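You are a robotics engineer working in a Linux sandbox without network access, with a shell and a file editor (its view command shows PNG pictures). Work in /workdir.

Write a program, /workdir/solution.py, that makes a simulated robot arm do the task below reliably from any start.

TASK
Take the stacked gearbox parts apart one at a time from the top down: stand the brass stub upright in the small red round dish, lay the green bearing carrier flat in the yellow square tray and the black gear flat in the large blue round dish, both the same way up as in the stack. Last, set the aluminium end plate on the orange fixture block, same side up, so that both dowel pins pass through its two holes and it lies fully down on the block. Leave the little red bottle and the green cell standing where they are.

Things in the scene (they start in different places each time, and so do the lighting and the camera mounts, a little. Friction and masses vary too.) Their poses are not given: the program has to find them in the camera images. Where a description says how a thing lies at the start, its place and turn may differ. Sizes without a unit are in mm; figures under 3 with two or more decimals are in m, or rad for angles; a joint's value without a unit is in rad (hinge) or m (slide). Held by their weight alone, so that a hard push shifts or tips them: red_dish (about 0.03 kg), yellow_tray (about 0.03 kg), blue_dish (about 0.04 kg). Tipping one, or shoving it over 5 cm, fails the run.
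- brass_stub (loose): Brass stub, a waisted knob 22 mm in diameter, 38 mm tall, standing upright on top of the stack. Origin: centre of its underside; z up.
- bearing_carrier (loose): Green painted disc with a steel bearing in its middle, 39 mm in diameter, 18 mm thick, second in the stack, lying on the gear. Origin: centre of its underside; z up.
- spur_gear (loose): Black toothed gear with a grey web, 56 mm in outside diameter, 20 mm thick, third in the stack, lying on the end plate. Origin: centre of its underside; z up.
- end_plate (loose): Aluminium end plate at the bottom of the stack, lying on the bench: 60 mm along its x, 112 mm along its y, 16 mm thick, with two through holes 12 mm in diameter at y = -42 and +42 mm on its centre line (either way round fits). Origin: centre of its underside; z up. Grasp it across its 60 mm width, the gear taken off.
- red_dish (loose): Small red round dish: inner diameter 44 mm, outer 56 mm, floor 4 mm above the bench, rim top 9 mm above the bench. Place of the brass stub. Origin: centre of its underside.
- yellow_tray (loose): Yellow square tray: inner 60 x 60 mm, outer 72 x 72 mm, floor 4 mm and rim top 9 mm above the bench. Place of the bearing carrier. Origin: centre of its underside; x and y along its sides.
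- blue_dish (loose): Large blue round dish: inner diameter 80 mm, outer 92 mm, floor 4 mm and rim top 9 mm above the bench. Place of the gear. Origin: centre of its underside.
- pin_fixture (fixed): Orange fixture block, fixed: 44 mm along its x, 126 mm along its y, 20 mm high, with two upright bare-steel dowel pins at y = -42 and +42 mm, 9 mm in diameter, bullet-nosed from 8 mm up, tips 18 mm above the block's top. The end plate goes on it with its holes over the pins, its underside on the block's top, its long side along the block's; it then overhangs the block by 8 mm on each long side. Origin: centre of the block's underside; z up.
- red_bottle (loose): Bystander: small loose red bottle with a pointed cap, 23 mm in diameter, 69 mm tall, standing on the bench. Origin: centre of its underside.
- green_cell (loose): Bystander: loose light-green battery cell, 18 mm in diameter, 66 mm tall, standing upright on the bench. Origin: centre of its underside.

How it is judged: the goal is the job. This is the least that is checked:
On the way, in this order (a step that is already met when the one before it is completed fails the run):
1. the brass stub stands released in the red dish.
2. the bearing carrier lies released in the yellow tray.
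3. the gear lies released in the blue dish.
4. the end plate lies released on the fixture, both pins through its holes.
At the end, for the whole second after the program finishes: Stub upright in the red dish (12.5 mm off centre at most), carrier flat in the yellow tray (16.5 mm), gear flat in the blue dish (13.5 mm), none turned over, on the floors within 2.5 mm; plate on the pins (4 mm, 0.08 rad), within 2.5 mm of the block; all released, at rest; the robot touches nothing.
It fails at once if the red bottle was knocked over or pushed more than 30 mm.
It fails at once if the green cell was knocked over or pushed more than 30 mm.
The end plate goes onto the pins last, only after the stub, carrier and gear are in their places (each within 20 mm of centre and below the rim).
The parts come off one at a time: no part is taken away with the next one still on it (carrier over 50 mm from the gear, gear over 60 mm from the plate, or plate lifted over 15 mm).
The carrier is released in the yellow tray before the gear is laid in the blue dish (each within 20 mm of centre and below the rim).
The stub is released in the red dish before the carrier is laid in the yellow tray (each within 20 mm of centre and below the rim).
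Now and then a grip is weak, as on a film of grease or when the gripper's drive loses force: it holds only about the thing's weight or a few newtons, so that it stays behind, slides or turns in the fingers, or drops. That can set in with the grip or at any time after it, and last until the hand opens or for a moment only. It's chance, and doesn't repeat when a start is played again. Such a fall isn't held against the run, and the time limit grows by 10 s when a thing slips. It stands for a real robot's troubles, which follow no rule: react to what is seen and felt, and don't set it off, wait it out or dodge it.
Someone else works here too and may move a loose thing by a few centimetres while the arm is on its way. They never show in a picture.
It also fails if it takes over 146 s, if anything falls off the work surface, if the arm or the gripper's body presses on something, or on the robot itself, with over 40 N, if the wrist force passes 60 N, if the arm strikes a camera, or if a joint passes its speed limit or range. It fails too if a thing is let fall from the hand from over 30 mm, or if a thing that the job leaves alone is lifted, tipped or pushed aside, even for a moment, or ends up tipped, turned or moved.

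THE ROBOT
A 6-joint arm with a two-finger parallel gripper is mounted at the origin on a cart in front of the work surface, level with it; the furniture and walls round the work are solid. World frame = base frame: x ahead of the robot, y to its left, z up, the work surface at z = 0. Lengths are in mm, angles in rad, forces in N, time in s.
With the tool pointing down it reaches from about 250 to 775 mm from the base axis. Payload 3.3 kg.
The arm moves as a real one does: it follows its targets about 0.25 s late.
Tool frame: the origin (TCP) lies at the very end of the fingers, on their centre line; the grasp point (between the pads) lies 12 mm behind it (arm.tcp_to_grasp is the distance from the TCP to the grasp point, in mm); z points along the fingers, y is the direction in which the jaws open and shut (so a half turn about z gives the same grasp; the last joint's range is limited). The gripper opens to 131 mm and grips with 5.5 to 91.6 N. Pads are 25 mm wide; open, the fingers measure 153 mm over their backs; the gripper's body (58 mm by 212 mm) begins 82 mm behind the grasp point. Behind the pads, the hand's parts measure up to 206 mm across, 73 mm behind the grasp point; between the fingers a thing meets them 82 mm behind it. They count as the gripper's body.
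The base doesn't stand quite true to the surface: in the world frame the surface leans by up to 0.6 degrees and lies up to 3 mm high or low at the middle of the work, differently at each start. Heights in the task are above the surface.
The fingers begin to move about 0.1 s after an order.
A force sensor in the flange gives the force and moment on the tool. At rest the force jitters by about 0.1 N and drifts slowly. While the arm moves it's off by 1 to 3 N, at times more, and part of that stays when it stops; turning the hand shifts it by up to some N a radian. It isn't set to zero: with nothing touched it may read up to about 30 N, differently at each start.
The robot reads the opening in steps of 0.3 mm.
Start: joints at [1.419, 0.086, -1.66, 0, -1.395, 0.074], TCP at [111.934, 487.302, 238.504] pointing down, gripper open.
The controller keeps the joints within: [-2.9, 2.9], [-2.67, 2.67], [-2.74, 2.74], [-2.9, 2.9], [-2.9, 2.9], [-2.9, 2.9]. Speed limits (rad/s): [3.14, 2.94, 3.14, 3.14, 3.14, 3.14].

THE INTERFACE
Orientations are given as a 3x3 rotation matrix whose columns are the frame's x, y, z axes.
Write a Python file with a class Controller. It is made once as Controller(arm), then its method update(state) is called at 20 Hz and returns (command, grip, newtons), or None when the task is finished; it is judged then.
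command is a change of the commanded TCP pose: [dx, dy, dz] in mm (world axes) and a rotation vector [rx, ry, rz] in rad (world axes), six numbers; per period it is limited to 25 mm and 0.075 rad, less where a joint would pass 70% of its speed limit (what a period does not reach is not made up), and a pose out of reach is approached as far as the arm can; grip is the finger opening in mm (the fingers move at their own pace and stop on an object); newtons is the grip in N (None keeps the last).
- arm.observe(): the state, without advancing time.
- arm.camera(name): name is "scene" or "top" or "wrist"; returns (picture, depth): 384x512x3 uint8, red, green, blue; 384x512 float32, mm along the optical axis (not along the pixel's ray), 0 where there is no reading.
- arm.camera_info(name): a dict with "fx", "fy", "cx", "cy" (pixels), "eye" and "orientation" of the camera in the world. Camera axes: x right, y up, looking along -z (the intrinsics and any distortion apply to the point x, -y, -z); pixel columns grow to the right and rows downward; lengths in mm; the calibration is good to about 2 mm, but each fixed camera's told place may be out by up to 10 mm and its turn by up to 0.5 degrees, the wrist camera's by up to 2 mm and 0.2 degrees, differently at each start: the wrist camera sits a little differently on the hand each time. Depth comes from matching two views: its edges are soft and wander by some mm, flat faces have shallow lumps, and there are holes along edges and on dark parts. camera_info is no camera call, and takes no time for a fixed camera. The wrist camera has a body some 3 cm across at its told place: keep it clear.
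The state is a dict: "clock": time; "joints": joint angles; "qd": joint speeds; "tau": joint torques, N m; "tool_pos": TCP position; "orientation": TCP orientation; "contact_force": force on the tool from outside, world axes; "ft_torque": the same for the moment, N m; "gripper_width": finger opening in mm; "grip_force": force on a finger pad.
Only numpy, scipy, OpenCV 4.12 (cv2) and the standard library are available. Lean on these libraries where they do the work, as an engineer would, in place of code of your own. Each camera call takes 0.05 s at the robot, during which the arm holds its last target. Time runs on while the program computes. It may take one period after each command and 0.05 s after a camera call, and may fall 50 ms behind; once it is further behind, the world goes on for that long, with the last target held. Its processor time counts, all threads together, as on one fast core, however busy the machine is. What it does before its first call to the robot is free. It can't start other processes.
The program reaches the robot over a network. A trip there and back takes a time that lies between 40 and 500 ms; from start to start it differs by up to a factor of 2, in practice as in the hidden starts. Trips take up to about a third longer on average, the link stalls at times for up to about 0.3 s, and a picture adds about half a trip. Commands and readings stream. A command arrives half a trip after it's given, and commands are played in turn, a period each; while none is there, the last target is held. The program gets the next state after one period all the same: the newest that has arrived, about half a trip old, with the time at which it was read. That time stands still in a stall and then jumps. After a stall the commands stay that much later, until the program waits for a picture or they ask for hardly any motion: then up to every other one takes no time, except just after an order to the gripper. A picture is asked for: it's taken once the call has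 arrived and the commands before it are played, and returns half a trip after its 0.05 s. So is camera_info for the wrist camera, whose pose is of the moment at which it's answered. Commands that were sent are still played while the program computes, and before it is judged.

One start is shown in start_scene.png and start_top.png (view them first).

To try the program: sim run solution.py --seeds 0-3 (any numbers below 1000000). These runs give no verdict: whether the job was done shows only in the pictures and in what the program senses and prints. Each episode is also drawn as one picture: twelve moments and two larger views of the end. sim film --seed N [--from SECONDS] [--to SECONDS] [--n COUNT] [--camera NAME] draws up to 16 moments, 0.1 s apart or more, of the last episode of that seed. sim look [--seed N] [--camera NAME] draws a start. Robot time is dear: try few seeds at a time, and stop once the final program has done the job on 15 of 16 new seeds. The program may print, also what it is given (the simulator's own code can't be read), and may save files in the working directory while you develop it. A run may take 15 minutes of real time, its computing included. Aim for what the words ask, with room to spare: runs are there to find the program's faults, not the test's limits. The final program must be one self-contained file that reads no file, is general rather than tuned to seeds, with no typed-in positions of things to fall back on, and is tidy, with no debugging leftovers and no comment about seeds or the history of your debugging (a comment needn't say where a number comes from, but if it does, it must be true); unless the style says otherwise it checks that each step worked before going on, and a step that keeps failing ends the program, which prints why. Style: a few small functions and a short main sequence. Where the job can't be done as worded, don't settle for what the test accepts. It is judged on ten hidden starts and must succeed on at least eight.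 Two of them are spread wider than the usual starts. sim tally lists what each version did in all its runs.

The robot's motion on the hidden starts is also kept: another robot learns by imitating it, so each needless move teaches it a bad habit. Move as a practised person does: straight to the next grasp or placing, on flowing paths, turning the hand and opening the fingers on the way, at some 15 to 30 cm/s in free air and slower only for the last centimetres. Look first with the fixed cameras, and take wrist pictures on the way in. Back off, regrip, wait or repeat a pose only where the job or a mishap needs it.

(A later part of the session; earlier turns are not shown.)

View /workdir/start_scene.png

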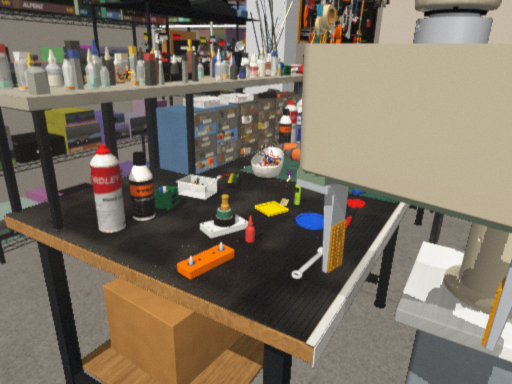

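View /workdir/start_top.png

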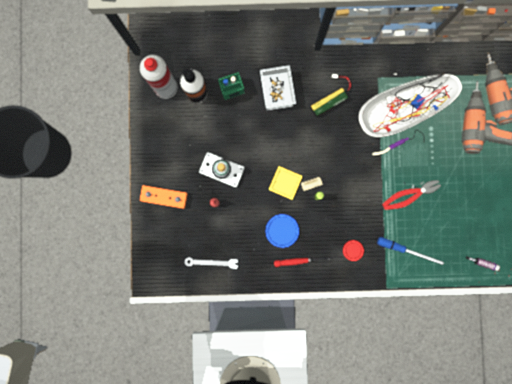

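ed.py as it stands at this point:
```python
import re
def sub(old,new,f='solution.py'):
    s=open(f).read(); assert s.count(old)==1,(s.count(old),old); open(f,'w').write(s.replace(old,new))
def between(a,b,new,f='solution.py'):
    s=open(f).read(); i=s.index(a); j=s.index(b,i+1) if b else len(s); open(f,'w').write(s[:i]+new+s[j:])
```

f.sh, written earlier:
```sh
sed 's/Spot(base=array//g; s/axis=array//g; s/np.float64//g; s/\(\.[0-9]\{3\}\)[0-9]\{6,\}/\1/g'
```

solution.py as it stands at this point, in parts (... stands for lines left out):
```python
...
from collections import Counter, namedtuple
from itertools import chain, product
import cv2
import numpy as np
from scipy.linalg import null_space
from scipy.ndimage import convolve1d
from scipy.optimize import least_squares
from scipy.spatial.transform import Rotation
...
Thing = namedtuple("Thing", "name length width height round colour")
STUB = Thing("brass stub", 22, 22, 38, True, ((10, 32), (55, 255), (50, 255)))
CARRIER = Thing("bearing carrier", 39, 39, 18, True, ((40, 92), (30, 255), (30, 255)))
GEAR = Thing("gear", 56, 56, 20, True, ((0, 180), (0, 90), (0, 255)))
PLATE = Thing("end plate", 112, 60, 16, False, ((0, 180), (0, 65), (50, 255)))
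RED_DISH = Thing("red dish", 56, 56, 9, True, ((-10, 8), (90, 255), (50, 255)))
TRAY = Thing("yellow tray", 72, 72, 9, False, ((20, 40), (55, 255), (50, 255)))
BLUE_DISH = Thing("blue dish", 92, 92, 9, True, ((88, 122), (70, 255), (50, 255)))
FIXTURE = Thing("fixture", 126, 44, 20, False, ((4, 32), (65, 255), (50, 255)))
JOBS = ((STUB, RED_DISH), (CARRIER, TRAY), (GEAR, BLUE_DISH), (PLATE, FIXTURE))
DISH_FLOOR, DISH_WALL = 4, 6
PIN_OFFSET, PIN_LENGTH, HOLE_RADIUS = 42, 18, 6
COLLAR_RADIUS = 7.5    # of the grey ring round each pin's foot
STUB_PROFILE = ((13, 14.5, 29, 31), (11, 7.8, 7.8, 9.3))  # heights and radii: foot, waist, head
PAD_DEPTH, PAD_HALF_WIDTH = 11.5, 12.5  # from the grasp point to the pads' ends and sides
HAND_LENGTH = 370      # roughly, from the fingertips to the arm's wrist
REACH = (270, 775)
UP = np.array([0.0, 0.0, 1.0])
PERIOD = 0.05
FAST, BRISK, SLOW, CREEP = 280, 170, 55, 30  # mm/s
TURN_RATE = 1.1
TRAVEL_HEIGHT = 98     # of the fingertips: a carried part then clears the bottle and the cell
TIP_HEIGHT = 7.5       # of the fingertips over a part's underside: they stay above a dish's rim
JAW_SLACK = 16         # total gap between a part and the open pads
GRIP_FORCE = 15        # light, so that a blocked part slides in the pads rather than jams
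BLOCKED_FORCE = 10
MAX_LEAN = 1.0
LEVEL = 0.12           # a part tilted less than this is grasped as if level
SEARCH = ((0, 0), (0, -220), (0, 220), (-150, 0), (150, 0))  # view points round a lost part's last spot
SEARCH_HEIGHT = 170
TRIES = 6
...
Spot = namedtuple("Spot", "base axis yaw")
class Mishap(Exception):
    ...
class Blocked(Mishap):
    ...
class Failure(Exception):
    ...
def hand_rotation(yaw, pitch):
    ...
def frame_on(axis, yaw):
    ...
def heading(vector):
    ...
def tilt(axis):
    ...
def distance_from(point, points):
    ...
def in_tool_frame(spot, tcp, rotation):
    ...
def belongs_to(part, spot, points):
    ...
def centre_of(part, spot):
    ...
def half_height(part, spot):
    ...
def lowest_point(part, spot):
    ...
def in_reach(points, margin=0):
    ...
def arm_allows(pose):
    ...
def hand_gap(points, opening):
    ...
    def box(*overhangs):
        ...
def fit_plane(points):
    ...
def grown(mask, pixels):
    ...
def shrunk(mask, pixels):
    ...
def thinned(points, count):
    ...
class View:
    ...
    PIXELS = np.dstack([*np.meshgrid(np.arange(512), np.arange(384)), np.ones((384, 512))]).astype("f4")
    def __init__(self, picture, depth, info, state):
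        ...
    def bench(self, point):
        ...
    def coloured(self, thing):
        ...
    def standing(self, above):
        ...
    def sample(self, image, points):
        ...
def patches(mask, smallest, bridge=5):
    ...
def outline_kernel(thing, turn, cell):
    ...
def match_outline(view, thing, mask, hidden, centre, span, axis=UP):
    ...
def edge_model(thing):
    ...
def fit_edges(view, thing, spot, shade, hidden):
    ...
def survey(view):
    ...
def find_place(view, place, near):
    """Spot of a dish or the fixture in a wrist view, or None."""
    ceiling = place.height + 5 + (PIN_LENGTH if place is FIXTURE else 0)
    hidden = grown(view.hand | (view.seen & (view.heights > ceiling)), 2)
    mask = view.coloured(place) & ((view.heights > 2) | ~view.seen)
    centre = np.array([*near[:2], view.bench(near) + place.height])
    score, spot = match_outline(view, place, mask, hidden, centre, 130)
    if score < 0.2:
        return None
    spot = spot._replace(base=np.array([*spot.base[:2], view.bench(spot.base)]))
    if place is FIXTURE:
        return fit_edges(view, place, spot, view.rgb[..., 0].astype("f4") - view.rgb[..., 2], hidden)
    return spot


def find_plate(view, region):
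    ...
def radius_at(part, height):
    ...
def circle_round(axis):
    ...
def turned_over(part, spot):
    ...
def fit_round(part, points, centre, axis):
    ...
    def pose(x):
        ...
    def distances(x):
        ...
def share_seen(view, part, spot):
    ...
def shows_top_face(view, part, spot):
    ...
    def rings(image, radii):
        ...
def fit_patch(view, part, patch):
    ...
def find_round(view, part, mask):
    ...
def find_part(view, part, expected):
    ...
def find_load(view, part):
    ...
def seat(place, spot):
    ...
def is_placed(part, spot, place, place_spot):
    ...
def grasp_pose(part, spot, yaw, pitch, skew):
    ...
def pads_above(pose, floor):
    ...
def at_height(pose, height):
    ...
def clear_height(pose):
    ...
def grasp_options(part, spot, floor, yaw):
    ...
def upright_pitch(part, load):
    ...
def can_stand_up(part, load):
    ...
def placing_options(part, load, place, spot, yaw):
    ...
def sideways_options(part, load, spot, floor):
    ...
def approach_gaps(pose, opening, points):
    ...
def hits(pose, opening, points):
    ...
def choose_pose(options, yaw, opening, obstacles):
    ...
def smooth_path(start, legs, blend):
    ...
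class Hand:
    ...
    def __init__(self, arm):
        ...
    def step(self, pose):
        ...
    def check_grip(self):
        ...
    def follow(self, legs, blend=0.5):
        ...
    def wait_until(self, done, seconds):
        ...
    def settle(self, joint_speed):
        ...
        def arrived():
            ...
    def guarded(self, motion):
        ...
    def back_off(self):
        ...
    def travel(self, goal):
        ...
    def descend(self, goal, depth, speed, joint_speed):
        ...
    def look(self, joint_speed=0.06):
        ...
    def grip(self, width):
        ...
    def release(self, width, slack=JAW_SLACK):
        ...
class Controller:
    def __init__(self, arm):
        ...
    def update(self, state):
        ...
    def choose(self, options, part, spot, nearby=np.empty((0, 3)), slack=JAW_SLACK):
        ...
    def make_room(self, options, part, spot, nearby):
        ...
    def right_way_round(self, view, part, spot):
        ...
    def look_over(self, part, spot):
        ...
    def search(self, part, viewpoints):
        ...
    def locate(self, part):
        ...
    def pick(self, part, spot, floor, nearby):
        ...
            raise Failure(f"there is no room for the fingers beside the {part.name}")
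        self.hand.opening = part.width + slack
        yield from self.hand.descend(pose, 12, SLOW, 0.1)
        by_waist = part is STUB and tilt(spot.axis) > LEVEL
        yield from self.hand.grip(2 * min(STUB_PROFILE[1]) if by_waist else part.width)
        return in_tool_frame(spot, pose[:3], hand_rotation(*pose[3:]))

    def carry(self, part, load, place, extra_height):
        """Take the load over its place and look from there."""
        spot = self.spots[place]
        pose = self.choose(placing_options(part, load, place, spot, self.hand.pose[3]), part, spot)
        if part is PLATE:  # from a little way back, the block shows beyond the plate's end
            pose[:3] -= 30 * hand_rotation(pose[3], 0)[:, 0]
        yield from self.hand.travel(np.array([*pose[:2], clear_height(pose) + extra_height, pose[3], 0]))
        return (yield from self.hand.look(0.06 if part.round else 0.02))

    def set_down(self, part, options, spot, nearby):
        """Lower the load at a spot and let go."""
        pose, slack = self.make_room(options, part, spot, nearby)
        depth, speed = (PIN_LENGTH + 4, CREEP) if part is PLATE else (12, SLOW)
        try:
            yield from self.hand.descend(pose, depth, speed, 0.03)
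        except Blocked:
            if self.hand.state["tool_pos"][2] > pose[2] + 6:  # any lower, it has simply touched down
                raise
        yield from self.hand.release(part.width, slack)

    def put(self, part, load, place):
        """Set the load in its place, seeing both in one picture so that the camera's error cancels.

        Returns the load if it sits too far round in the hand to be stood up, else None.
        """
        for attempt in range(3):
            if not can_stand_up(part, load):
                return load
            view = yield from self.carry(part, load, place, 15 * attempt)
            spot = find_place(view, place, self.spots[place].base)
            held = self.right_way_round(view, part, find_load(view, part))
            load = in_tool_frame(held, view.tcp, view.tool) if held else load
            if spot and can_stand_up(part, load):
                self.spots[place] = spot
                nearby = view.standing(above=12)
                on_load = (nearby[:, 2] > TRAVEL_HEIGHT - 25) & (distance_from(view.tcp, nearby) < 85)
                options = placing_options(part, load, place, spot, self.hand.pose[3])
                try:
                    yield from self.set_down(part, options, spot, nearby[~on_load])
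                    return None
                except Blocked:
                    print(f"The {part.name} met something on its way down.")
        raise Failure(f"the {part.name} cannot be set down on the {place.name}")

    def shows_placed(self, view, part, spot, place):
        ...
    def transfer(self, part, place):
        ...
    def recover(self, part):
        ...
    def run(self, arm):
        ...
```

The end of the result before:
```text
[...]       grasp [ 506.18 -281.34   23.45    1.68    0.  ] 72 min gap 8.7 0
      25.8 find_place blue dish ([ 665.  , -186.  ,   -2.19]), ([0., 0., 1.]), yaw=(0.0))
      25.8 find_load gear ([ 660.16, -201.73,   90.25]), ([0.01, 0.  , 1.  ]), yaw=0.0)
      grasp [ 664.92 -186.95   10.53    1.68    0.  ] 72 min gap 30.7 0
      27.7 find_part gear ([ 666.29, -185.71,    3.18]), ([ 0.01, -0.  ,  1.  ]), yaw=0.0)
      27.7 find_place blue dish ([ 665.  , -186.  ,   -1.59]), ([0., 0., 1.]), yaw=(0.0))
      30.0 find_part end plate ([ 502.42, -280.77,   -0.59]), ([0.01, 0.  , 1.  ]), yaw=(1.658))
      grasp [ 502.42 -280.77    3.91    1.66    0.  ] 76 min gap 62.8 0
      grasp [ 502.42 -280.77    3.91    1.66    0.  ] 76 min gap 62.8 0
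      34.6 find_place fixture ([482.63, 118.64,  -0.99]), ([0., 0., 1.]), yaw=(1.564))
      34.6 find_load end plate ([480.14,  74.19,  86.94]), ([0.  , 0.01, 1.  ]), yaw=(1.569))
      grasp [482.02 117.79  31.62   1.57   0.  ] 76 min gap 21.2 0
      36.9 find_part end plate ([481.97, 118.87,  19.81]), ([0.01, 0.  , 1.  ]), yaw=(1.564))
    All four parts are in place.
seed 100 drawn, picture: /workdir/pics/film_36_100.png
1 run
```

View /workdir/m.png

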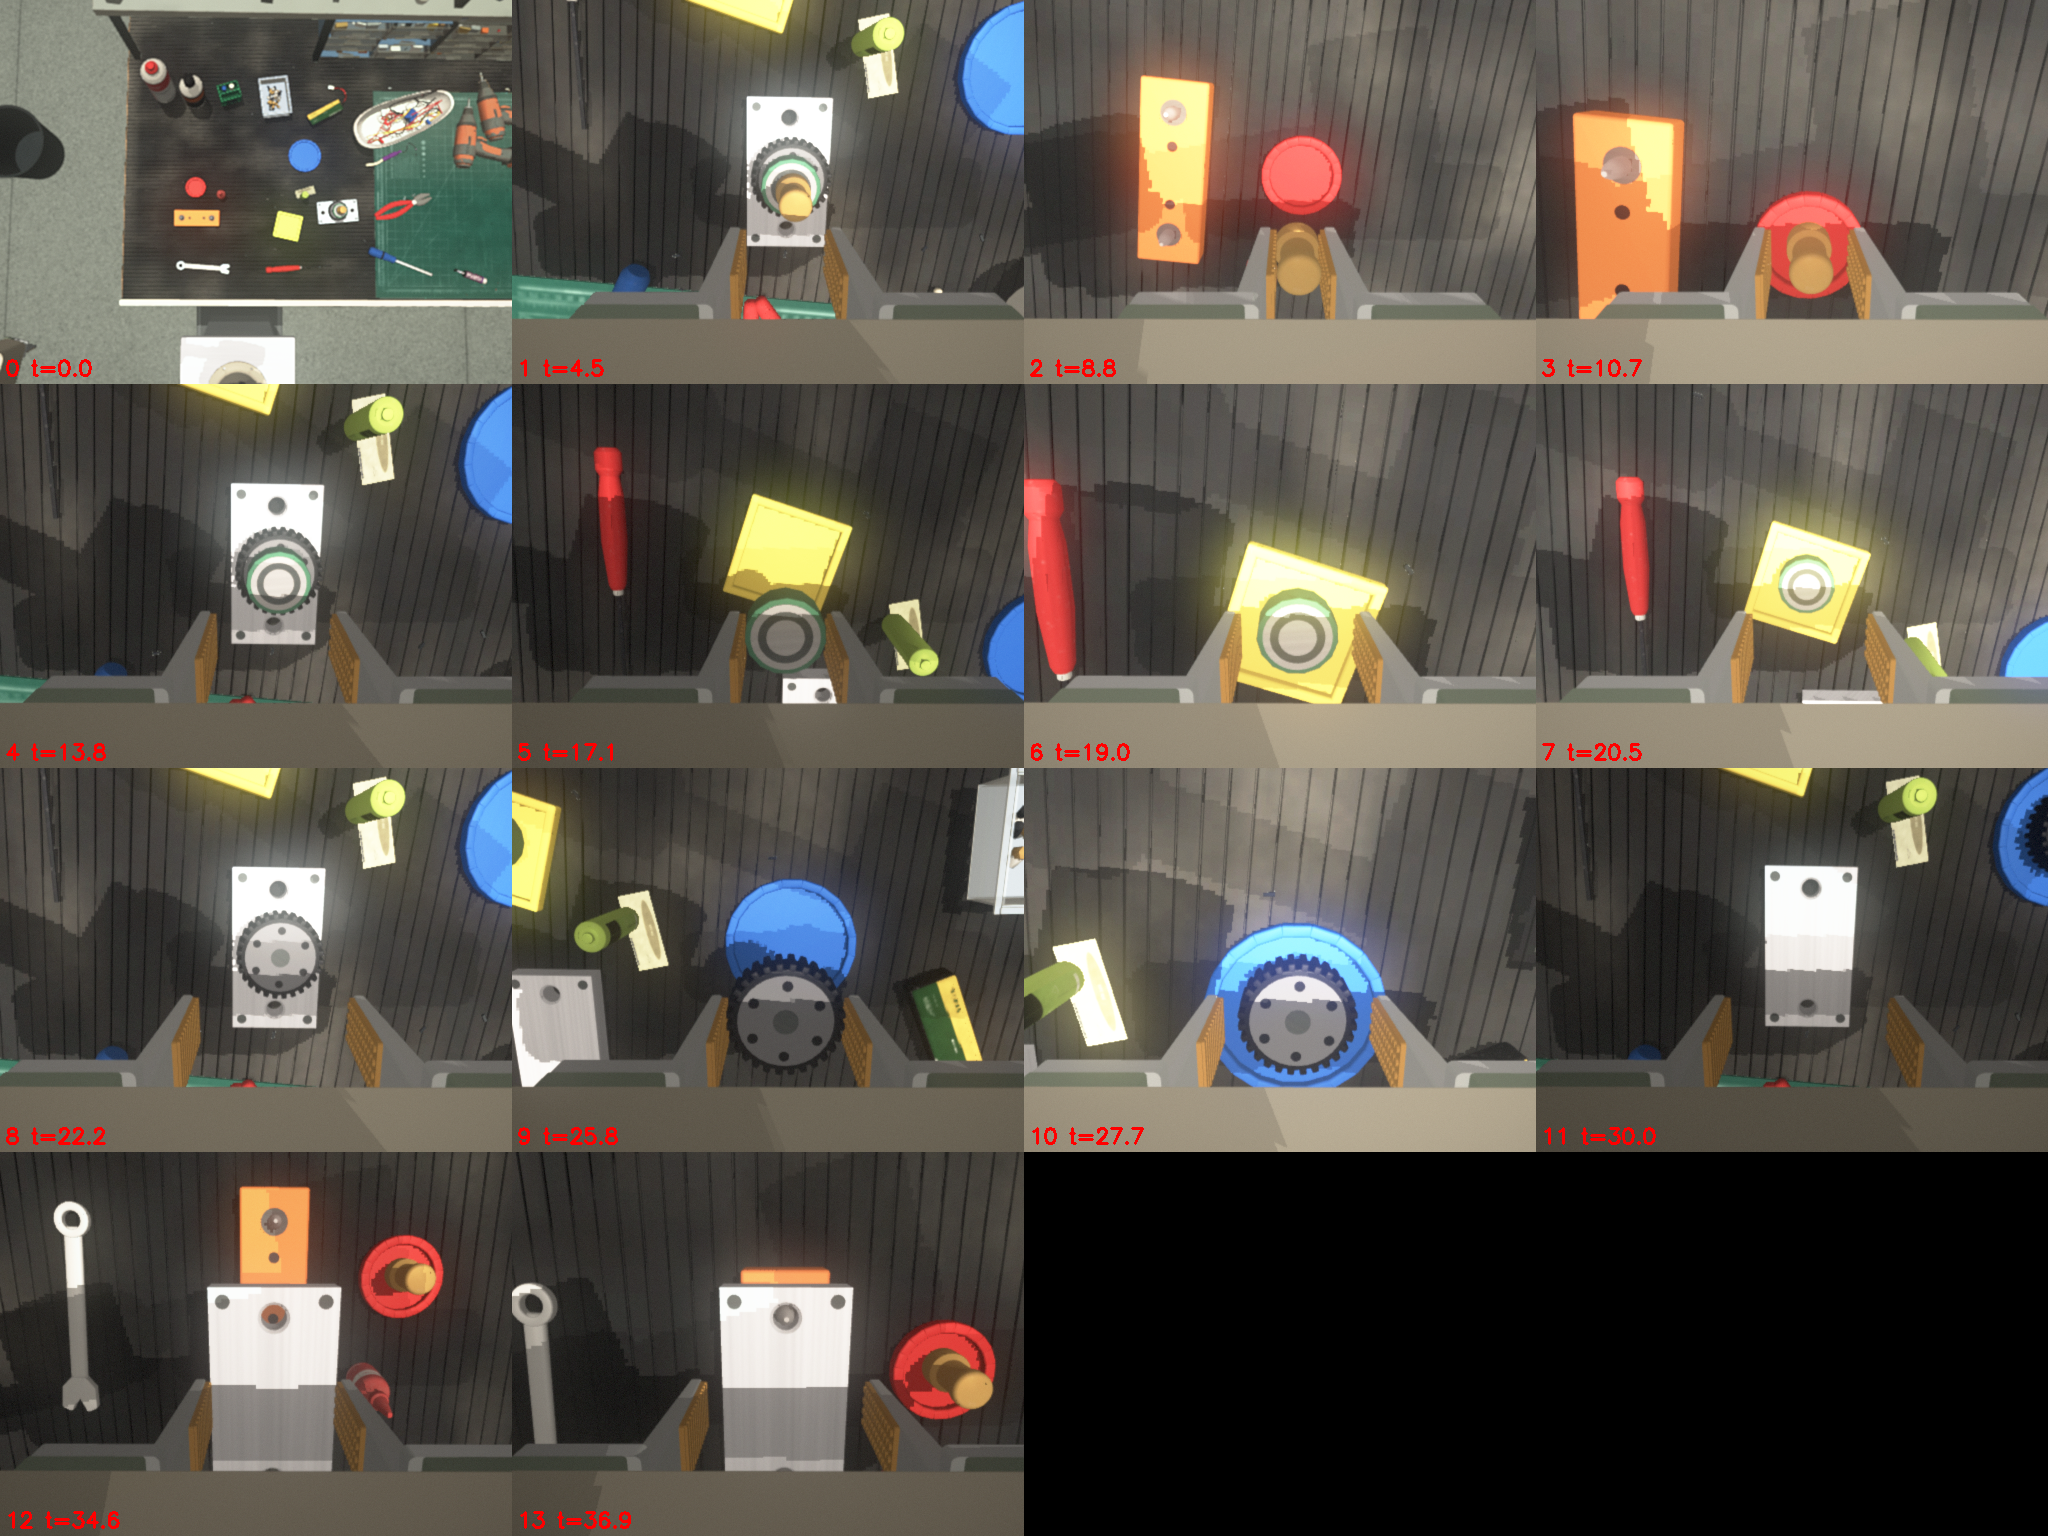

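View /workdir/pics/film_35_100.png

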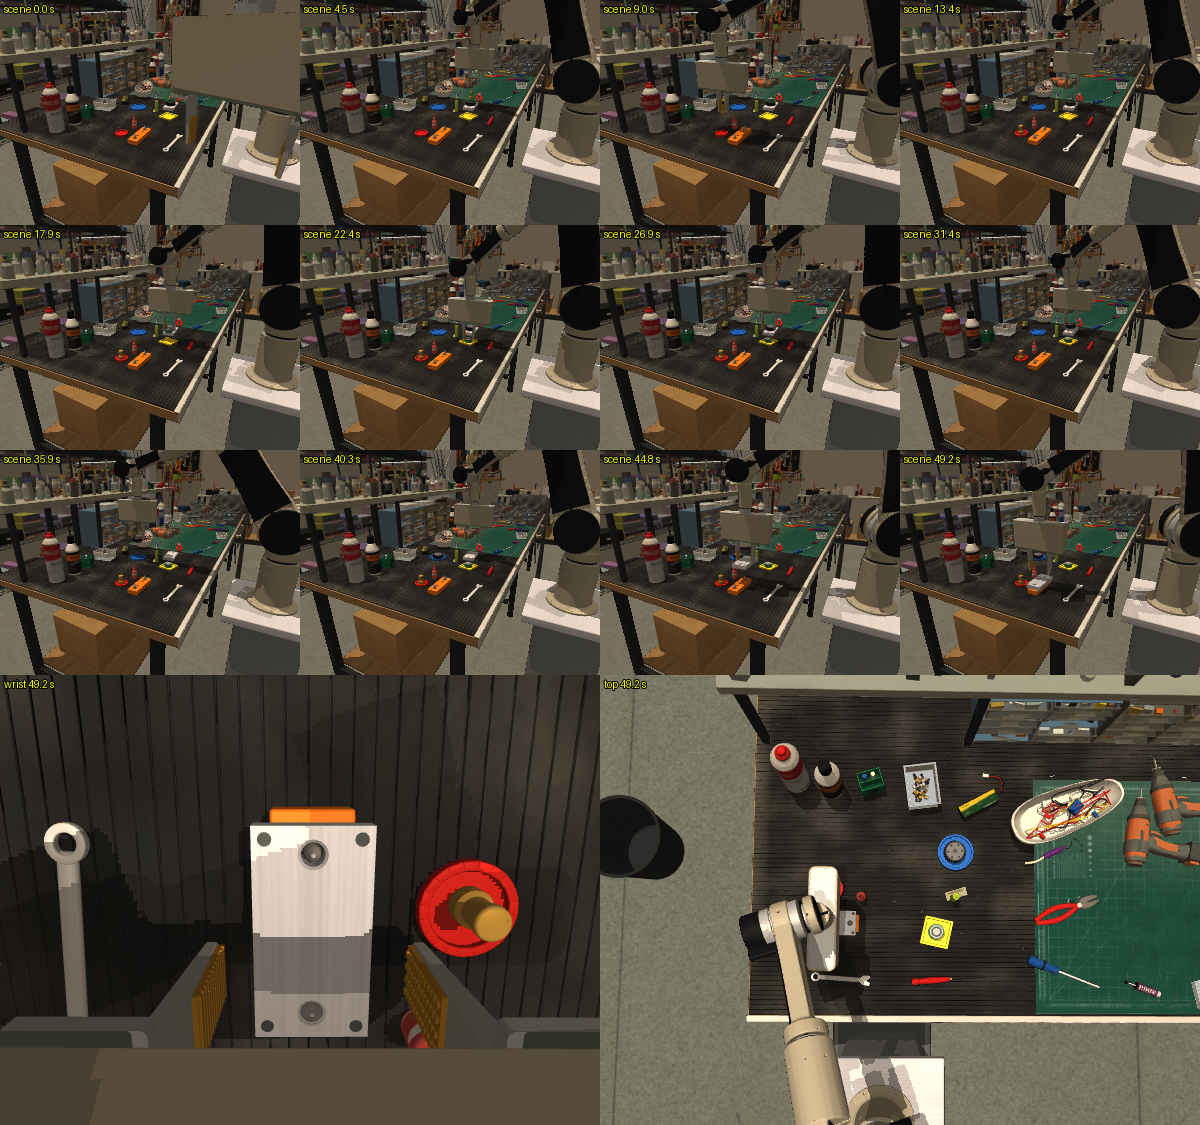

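```bash
cd /workdir; cp solution.py old.py; python3 - <<'E'
from ed import *
sub("    mask = view.coloured(place) & ((view.heights > 2) | ~view.seen)","    burnt_out = view.hsv[..., 2] > 240\n    mask = (view.coloured(place) | burnt_out) & ((view.heights > 2) | ~view.seen)")
sub('view.rgb[..., 0].astype("f4") - view.rgb[..., 2]','view.rgb[..., 0] - 0.6 * view.rgb[..., 2]')
E
cat > t7.py <<'E'
import pickle,glob,numpy as np
np.set_printoptions(precision=2,suppress=True,linewidth=200)
import solution as S, old as O
mx=[];D=[];SC=[];mo=S.match_outline
def w3(*a):
    r=mo(*a);SC.append(r[0]);return r
S.match_outline=w3
for f in sorted(glob.glob('d/r_*')):
    log,P=pickle.load(open(f,'rb'))
    F=np.array([s['contact_force'] for s,_,_ in log]);z=np.array([s['tool_pos'][2] for s,_,_ in log]);cz=np.array([p[2] for _,p,_ in log])
    m=0
    for i in range(1,len(z)-30):
        if cz[i]<cz[i-1]-.05 and z[i]>90:
            j=i
            while j<min(i+25,len(z)-1) and z[j]>cz[i:i+30].min()+8: j+=1
            m=max(m,np.linalg.norm(F[i:j+1]-F[i],axis=1).max())
    mx.append(m)
    sp=S.survey(S.View(*P[0]))
    for i,a in enumerate(P[1:],1):
        for pl,po in zip((S.RED_DISH,S.TRAY,S.BLUE_DISH,S.FIXTURE),(O.RED_DISH,O.TRAY,O.BLUE_DISH,O.FIXTURE)):
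            if S.distance_from(a[3]['tool_pos'],sp[pl].base)<45 and a[3]['orientation'][2,2]<-.95 and (pl is not S.FIXTURE or a[3]['grip_force']>1):
                v=S.View(*a);n=S.find_place(v,pl,sp[pl].base);o=O.find_place(v,po,sp[pl].base)
                if n is None or o is None or pl is S.FIXTURE or np.abs(n.base-o.base).max()>1.6 or SC[-1]<.35: print(f[-13:-4],i,pl.name,'%.2f'%SC[-1],n and o and (n.base-o.base,round(n.yaw-o.yaw,4)),n and n.base-sp[pl].base)
print(np.array(mx))
E
OMP_NUM_THREADS=1 python3 t7.py | sh f.sh
```

```text
509949293 12 fixture 0.31 (array([-0.04,  0.  ,  0.  ]), (-0.0004)) [-7.28 -3.88 -1.7 ]
677985570 12 fixture 0.31 (array([0.03, 0.  , 0.  ]), (-0.0008)) [-7.41 -0.35  2.04]
070582151 12 blue dish 0.34 (array([0., 0., 0.]), (0.0)) [ 1.5   9.   -2.76]
070582151 14 fixture 0.38 (array([-0.01, -0.01,  0.  ]), (-0.0004)) [ 0.51  9.64 -3.72]
250926300 22 fixture 0.35 (array([ 0.02, -0.  ,  0.  ]), (0.0003)) [ 0.52  9.65 -3.74]
985720169 11 fixture 0.35 (array([ 0.03, -0.02,  0.  ]), (0.0013)) [1.41 4.78 4.63]
034790314 11 fixture 0.31 (array([ 0.03, -0.04,  0.  ]), (0.0016)) [ 3.22 -1.23 -3.58]
462969206 11 fixture 0.39 (array([-0.05,  0.05,  0.  ]), (0.0009)) [ 9.89 -5.61  0.55]
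480811533 11 fixture 0.31 (array([-0.02,  0.  ,  0.  ]), (0.0003)) [-2.94 -0.34  0.84]
469873389 11 fixture 0.36 (array([-0.  , -0.04,  0.  ]), (0.0001)) [-0.94  5.33 -1.05]
686200374 11 fixture 0.35 (array([0.  , 0.01, 0.  ]), (-0.0005)) [-11.23  -5.8   -0.47]
704962406 17 fixture 0.35 (array([ 0.08, -0.03,  0.  ]), (0.0018)) [13.33  1.4  -4.  ]
704962406 20 fixture 0.31 (array([-0.05, -0.02,  0.  ]), (-0.0009)) [13.9   0.95 -4.16]
118488119 2 red dish 0.33 (array([0., 0., 0.]), (0.0)) [-24.  -28.5   0.1]
118488119 7 yellow tray 0.73 (array([-129.  ,   12.  ,    0.92]), (-0.3142)) [-135.    10.5    1. ]
118488119 20 fixture 0.41 (array([0., 0., 0.]), (0.0006)) [-11.58  -7.57   1.48]
169505319 23 fixture 0.31 (array([-0.03,  0.02,  0.  ]), (0.0006)) [ 0.82 -4.62 -1.76]
963134959 18 fixture 0.32 (array([-0.04, -0.01,  0.  ]), (0.001)) [4.3  8.1  1.99]
993490786 6 yellow tray 0.49 (array([ 3.  , 13.5 , -0.04]), (1.5184)) [ 3.   16.5  -0.47]
993490786 12 fixture 0.40 (array([-0.04, -0.03,  0.  ]), (-0.0019)) [ 3.59 15.11 -0.99]
[3.07 2.73 3.39 3.49 3.33 4.2  3.09 3.55 3.64 3.53 4.41 3.25 4.08 3.96 4.   3.6  4.71 3.85 3.63 2.98]
```

```bash
cd /workdir; python3 - <<'E'
from ed import *
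sub("burnt_out = view.hsv[..., 2] > 240","burnt_out = (view.hsv[..., 2] > 240) & (view.hsv[..., 1] < place.colour[1][0])")
sub("match_outline(view, place, mask, hidden, centre, 130)","match_outline(view, place, mask, hidden, centre, 72)")
between("    def carry(self","    def set_down",'''    def carry(self, part, load, place, attempt):
        """Take the load over its place and look. From a little way back, more shows beyond the load."""
        spot = self.spots[place]
        pose = self.choose(placing_options(part, load, place, spot, self.hand.pose[3]), part, spot)
        pose[:3] -= (30 * (part is PLATE) + 35 * attempt) * hand_rotation(pose[3], 0)[:, 0]
        yield from self.hand.travel(np.array([*pose[:2], clear_height(pose), pose[3], 0]))
        return (yield from self.hand.look(0.06 if part.round else 0.02))

''')
sub("place, 15 * attempt)","place, attempt)")
E
OMP_NUM_THREADS=1 python3 t7.py | sh f.sh | grep -v fixture; sim run solution.py --seeds 200-207
```

```text
070582151 12 blue dish 0.34 (array([0., 0., 0.]), (0.0)) [ 1.5   9.   -2.76]
118488119 2 red dish 0.33 (array([0., 0., 0.]), (0.0)) [-24.  -28.5   0.1]
993490786 6 yellow tray 0.49 (array([ 3.  , 13.5 , -0.04]), (1.5184)) [ 3.   16.5  -0.47]
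[3.07 2.73 3.39 3.49 3.33 4.2  3.09 3.55 3.64 3.53 4.41 3.25 4.08 3.96 4.   3.6  4.71 3.85 3.63 2.98]
seed 200: ran (35.81 s, 1.07 s of it while the program computed)
  peaks (forces smoothed over 0.04 s; joint_speed as a share of its limit): {'wrist_N': 8.75, 'joint_speed': 0.41}
  printed:
    All four parts are in place.
seed 201: ran (36.16 s, 0.91 s of it while the program computed)
  peaks (forces smoothed over 0.04 s; joint_speed as a share of its limit): {'wrist_N': 8.33, 'joint_speed': 0.22}
  printed:
    All four parts are in place.
seed 202: ran (39.96 s, 0.71 s of it while the program computed)
  peaks (forces smoothed over 0.04 s; joint_speed as a share of its limit): {'wrist_N': 8.94, 'joint_speed': 0.44}
  printed:
    The gear: it slipped out of the fingers.
    All four parts are in place.
seed 203: ran (34.16 s, 0.93 s of it while the program computed)
  peaks (forces smoothed over 0.04 s; joint_speed as a share of its limit): {'wrist_N': 8.46, 'joint_speed': 0.5}; upsets: ['red_dish was moved 23 mm at 3.4 s']
  printed:
    All four parts are in place.
seed 204: ran (36.36 s, 0.35 s of it while the program computed)
  peaks (forces smoothed over 0.04 s; joint_speed as a share of its limit): {'wrist_N': 9.05, 'joint_speed': 0.34}
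  printed:
    All four parts are in place.
seed 205: ran (36.52 s, 0.52 s of it while the program computed)
  peaks (forces smoothed over 0.04 s; joint_speed as a share of its limit): {'wrist_N': 8.06, 'joint_speed': 0.26}; upsets: ['red_dish was moved 21 mm at 3.7 s']
  printed:
    All four parts are in place.
seed 206: ran (36.88 s, 0.44 s of it while the program computed)
  peaks (forces smoothed over 0.04 s; joint_speed as a share of its limit): {'wrist_N': 8.87, 'joint_speed': 0.32}; upsets: ['red_dish was moved 22 mm at 3.6 s']
  printed:
    All four parts are in place.
seed 207: ran (39.81 s, 0.6 s of it while the program computed)
  peaks (forces smoothed over 0.04 s; joint_speed as a share of its limit): {'wrist_N': 8.71, 'joint_speed': 0.3}; upsets: ['red_dish was moved 16 mm at 7.0 s']
  printed:
    All four parts are in place.
seed 200 drawn, picture: /workdir/pics/film_44_200.png
seed 201 drawn, picture: /workdir/pics/film_44_201.png
seed 202 drawn, picture: /workdir/pics/film_44_202.png
seed 203 drawn, picture: /workdir/pics/film_44_203.png
seed 204 drawn, picture: /workdir/pics/film_44_204.png
seed 205 drawn, picture: /workdir/pics/film_44_205.png
seed 206 drawn, picture: /workdir/pics/film_44_206.png
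seed 207 drawn, picture: /workdir/pics/film_44_207.png
8 run
```

```bash
cd /workdir; sim run solution.py --seeds 208-215 | grep -v drawn; python3 - <<'E'
import cv2,glob,numpy as np
for name,seeds in (('m.png',range(200,208)),('m1.png',range(208,216))):
    T=[]
    for s in seeds:
        im=cv2.imread(sorted(glob.glob(f'pics/film_*_{s}.png'))[-1]);b=im[675:]
        T.append(np.hstack([cv2.resize(b[60:400,170:450],(336,408)),cv2.resize(b[110:360,720:1080],(588,408),interpolation=cv2.INTER_CUBIC)]))
    cv2.imwrite(name,np.vstack([np.hstack(T[k:k+2]) for k in range(0,8,2)]))
E
```

View /workdir/m.png

View /workdir/m1.png

```text
seed 208: ran (40.08 s, 0.88 s of it while the program computed)
  peaks (forces smoothed over 0.04 s; joint_speed as a share of its limit): {'wrist_N': 8.98, 'joint_speed': 0.31}
  printed:
    The end plate: it slipped out of the fingers.
    All four parts are in place.
seed 209: ran (36.52 s, 0.68 s of it while the program computed)
  peaks (forces smoothed over 0.04 s; joint_speed as a share of its limit): {'wrist_N': 7.78, 'joint_speed': 0.23}
  printed:
    All four parts are in place.
seed 210: ran (36.02 s, 0.54 s of it while the program computed)
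  peaks (forces smoothed over 0.04 s; joint_speed as a share of its limit): {'wrist_N': 8.32, 'joint_speed': 0.22}; upsets: ['red_dish was moved 23 mm at 2.3 s']
  printed:
    All four parts are in place.
seed 211: ran (41.37 s, 0.88 s of it while the program computed)
  peaks (forces smoothed over 0.04 s; joint_speed as a share of its limit): {'wrist_N': 8.71, 'joint_speed': 0.27}; upsets: ['red_dish was moved 22 mm at 2.4 s']
  printed:
    The brass stub: it slipped out of the fingers.
    All four parts are in place.
seed 212: ran (34.37 s, 0.48 s of it while the program computed)
  peaks (forces smoothed over 0.04 s; joint_speed as a share of its limit): {'wrist_N': 8.83, 'joint_speed': 0.27}
  printed:
    All four parts are in place.
seed 213: ran (36.17 s, 0.79 s of it while the program computed)
  peaks (forces smoothed over 0.04 s; joint_speed as a share of its limit): {'wrist_N': 9.23, 'joint_speed': 0.5}
  printed:
    All four parts are in place.
seed 214: ran (36.33 s, 0.33 s of it while the program computed)
  peaks (forces smoothed over 0.04 s; joint_speed as a share of its limit): {'wrist_N': 7.48, 'joint_speed': 0.42}; upsets: ['red_dish was moved 24 mm at 6.2 s']
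  printed:
    All four parts are in place.
seed 215: ran (35.15 s, 0.42 s of it while the program computed)
  peaks (forces smoothed over 0.04 s; joint_speed as a share of its limit): {'wrist_N': 10.51, 'joint_speed': 0.24}; upsets: ['red_dish was moved 25 mm at 5.9 s']
  printed:
    All four parts are in place.
8 run
```

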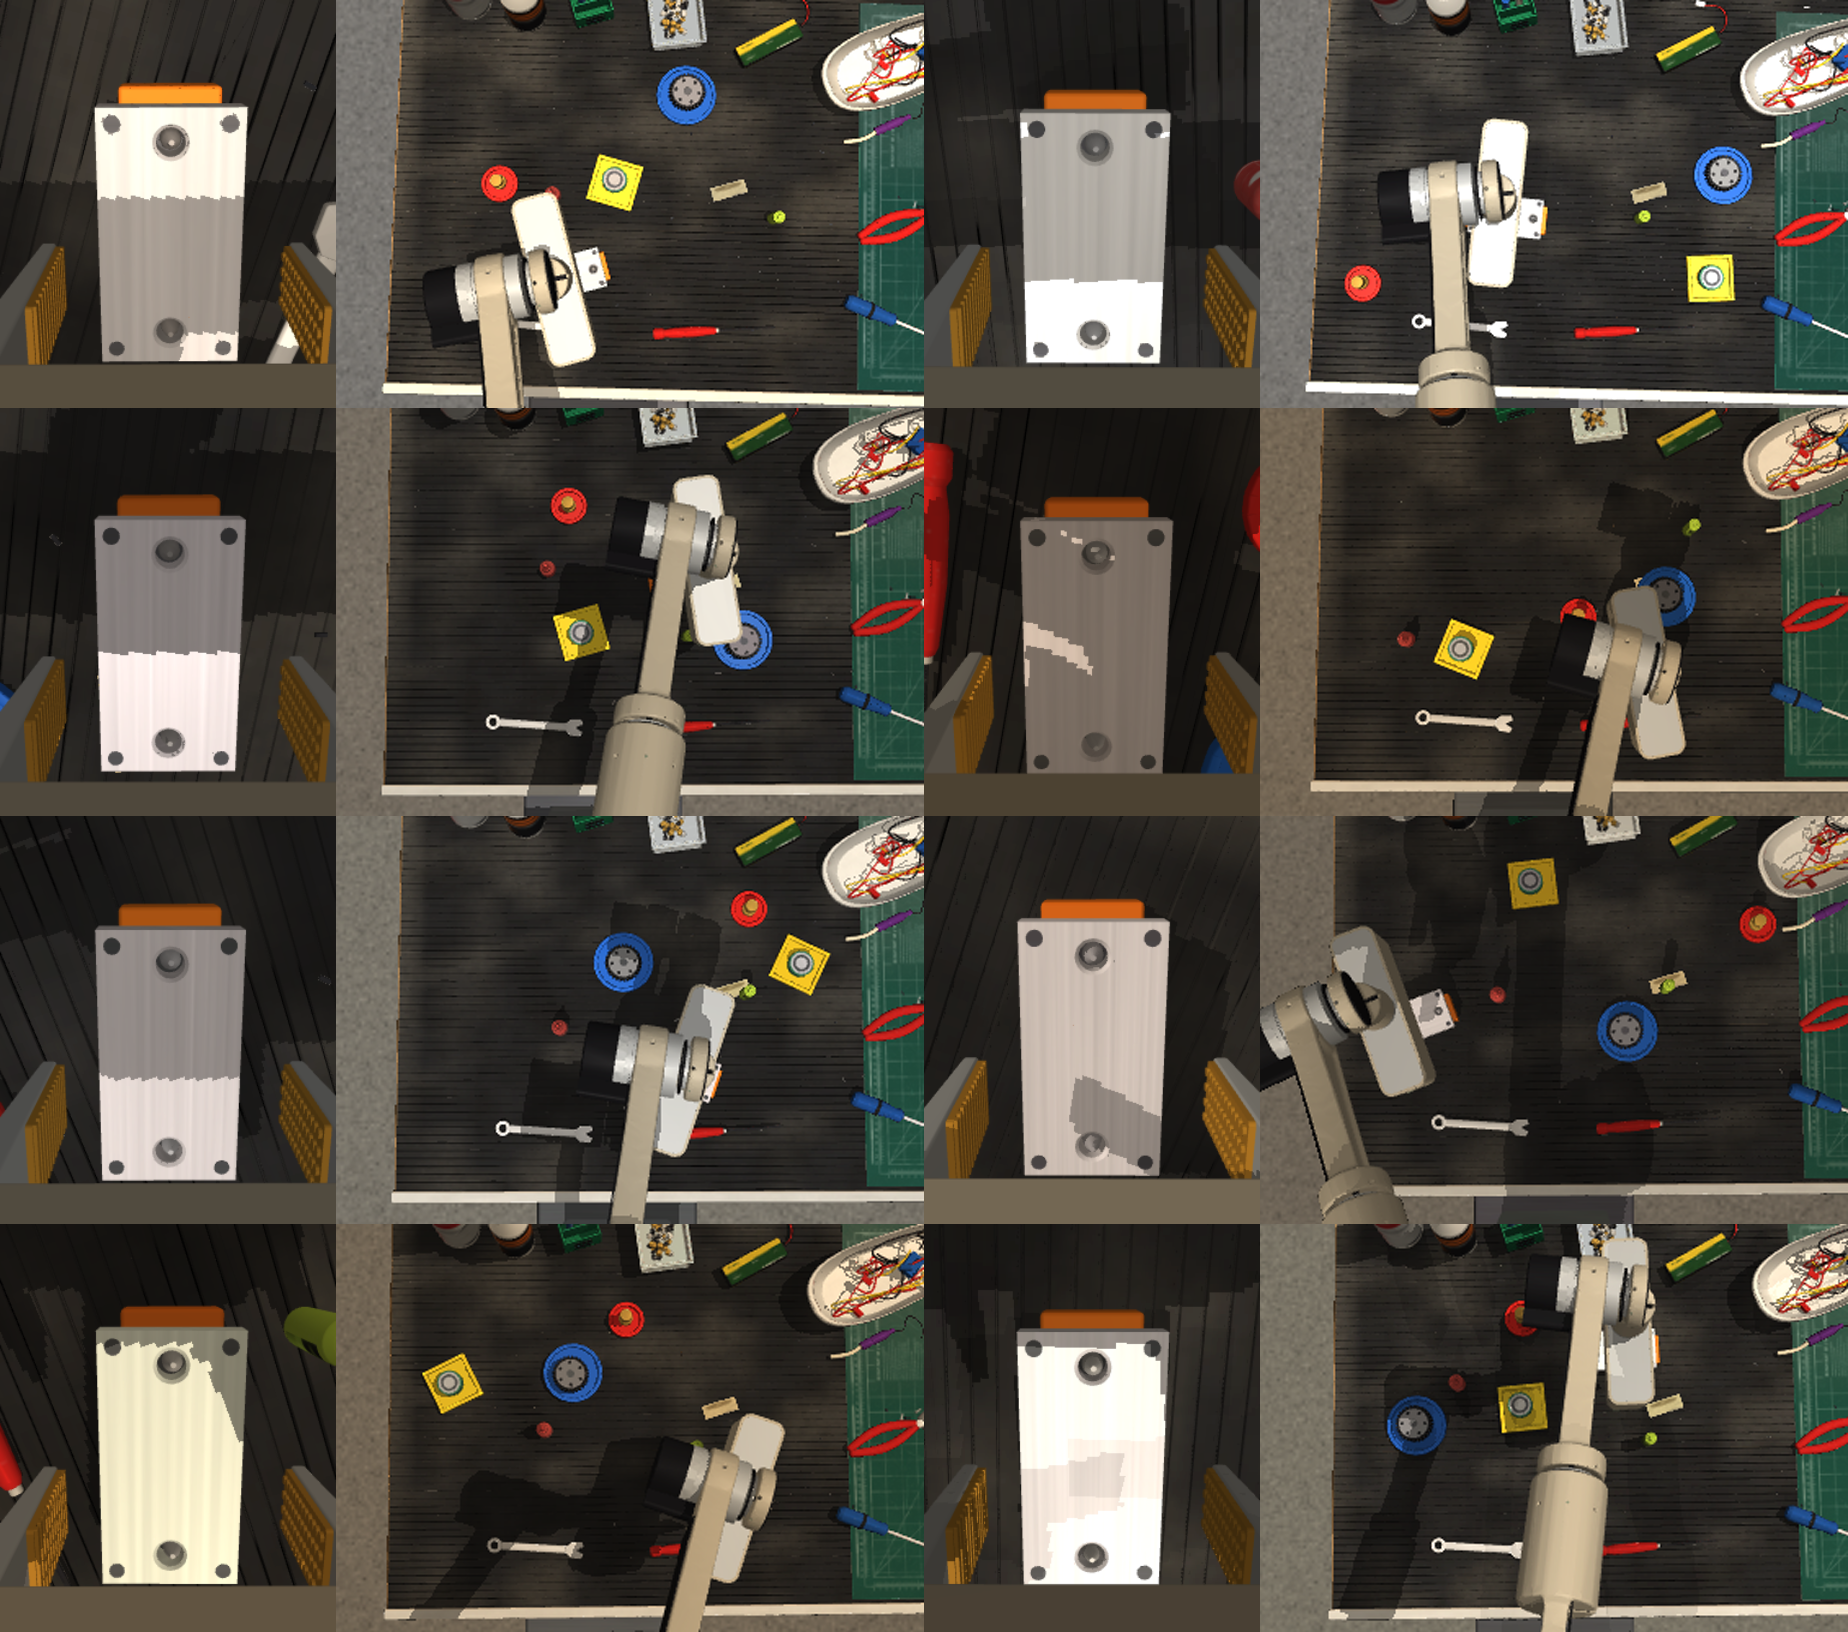

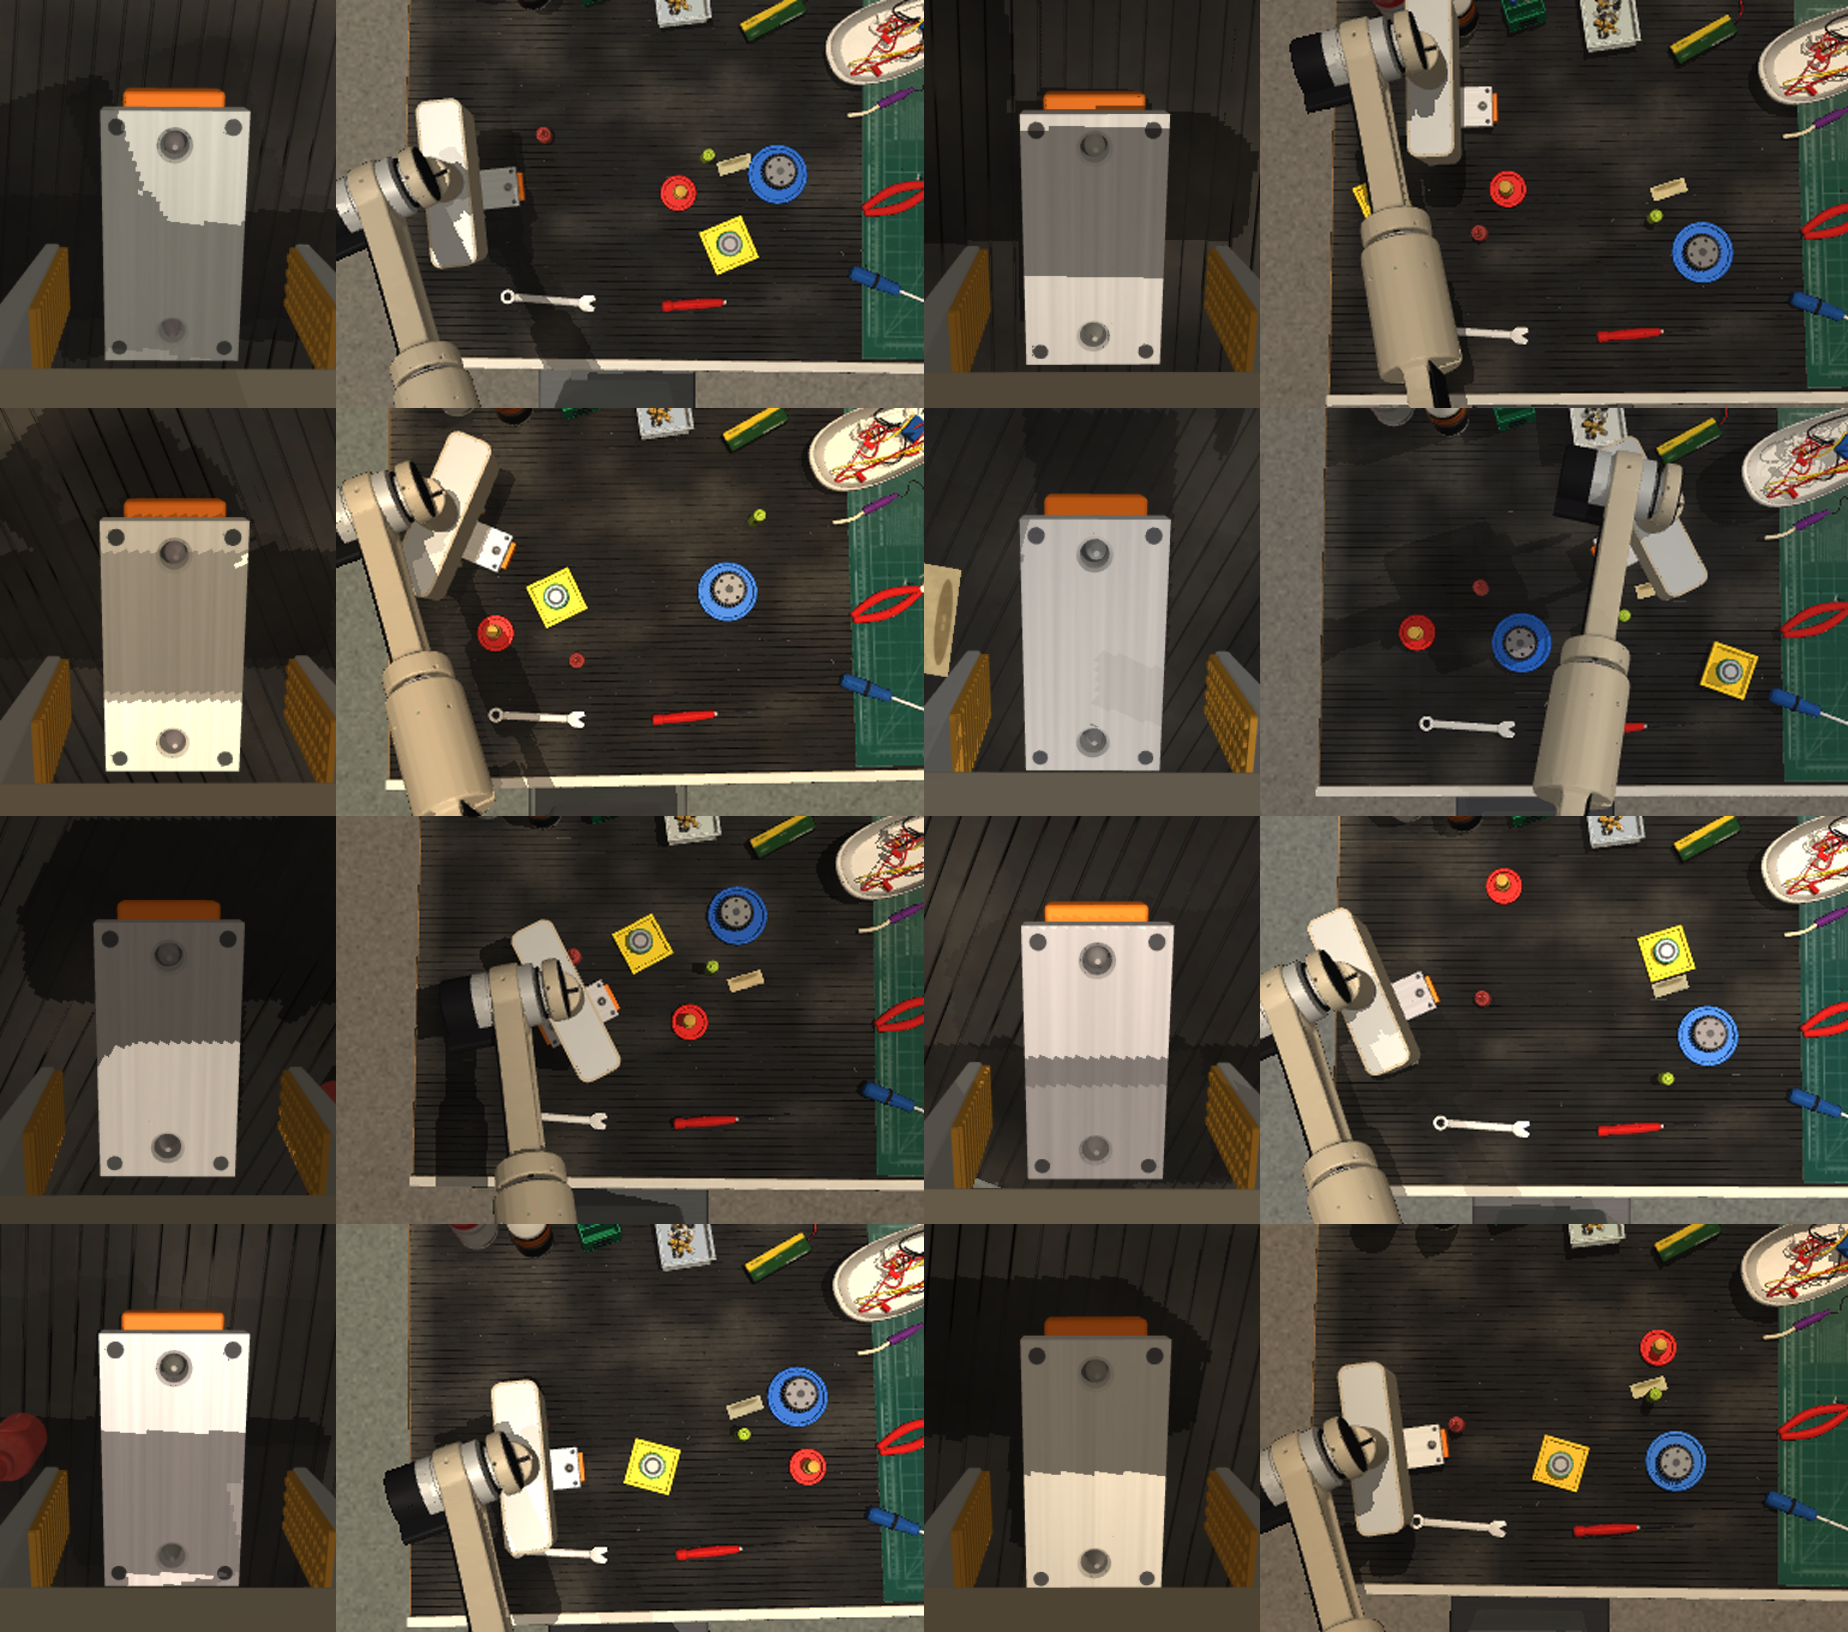

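```bash
cd /workdir; grep -n "print(\|open(\|seed\|pickle" solution.py; wc -l solution.py; mkdir -p dev; mv d dbg.py drop.py flip.py ed.py f.sh fk.py old.py o.txt probe*.py show.py t?.py v?.py m*.png z?.png dev/; rm -rf __pycache__; ls; sim tally | tail -20
```

```text
724:            print(f"Stopped: {why}.")
835:                    print(f"The {part.name} met something on its way down.")
880:                print(f"The {part.name}: {why}.")
889:        print("All four parts are in place.")
889 solution.py
dev
pics
solution.py
start_scene.png
start_top.png
version 1, probe0.py: 4 runs, on seeds 0-3; peak wrist force 0 N, highest fall 0 mm, largest shift of a thing to be left alone 0 mm
version 2, probe1.py: 3 runs, on seeds 0-2; peak wrist force 20 N, highest fall 0 mm, largest shift of a thing to be left alone 0 mm
version 3, dbg.py: 3 runs, on seeds 0-2; peak wrist force 16 N, highest fall 0 mm, largest shift of a thing to be left alone 0 mm
version 4, flip.py: 1 runs, on seeds 3; peak wrist force 23 N, highest fall 0 mm, largest shift of a thing to be left alone 0 mm
version 5, flip.py: 1 runs, on seeds 3; peak wrist force 31 N, highest fall 1 mm, largest shift of a thing to be left alone 0 mm
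version 6, dbg.py: 6 runs, on seeds 4-9; peak wrist force 10 N, highest fall 0 mm, largest shift of a thing to be left alone 0 mm
version 7, drop.py: 9 runs, on seeds 10-18; peak wrist force 62 N, highest fall 81 mm, largest shift of a thing to be left alone 100 mm
version 8, solution.py: 8 runs, on seeds 100-107; peak wrist force 32 N, highest fall 0 mm, largest shift of a thing to be left alone 0 mm
version 9, dbg.py: 1 runs, on seeds 100; peak wrist force 9 N, highest fall 0 mm, largest shift of a thing to be left alone 0 mm
version 10, solution.py as it stands: 16 runs, on seeds 200-215; peak wrist force 10 N, highest fall 0 mm, largest shift of a thing to be left alone 0 mm
```

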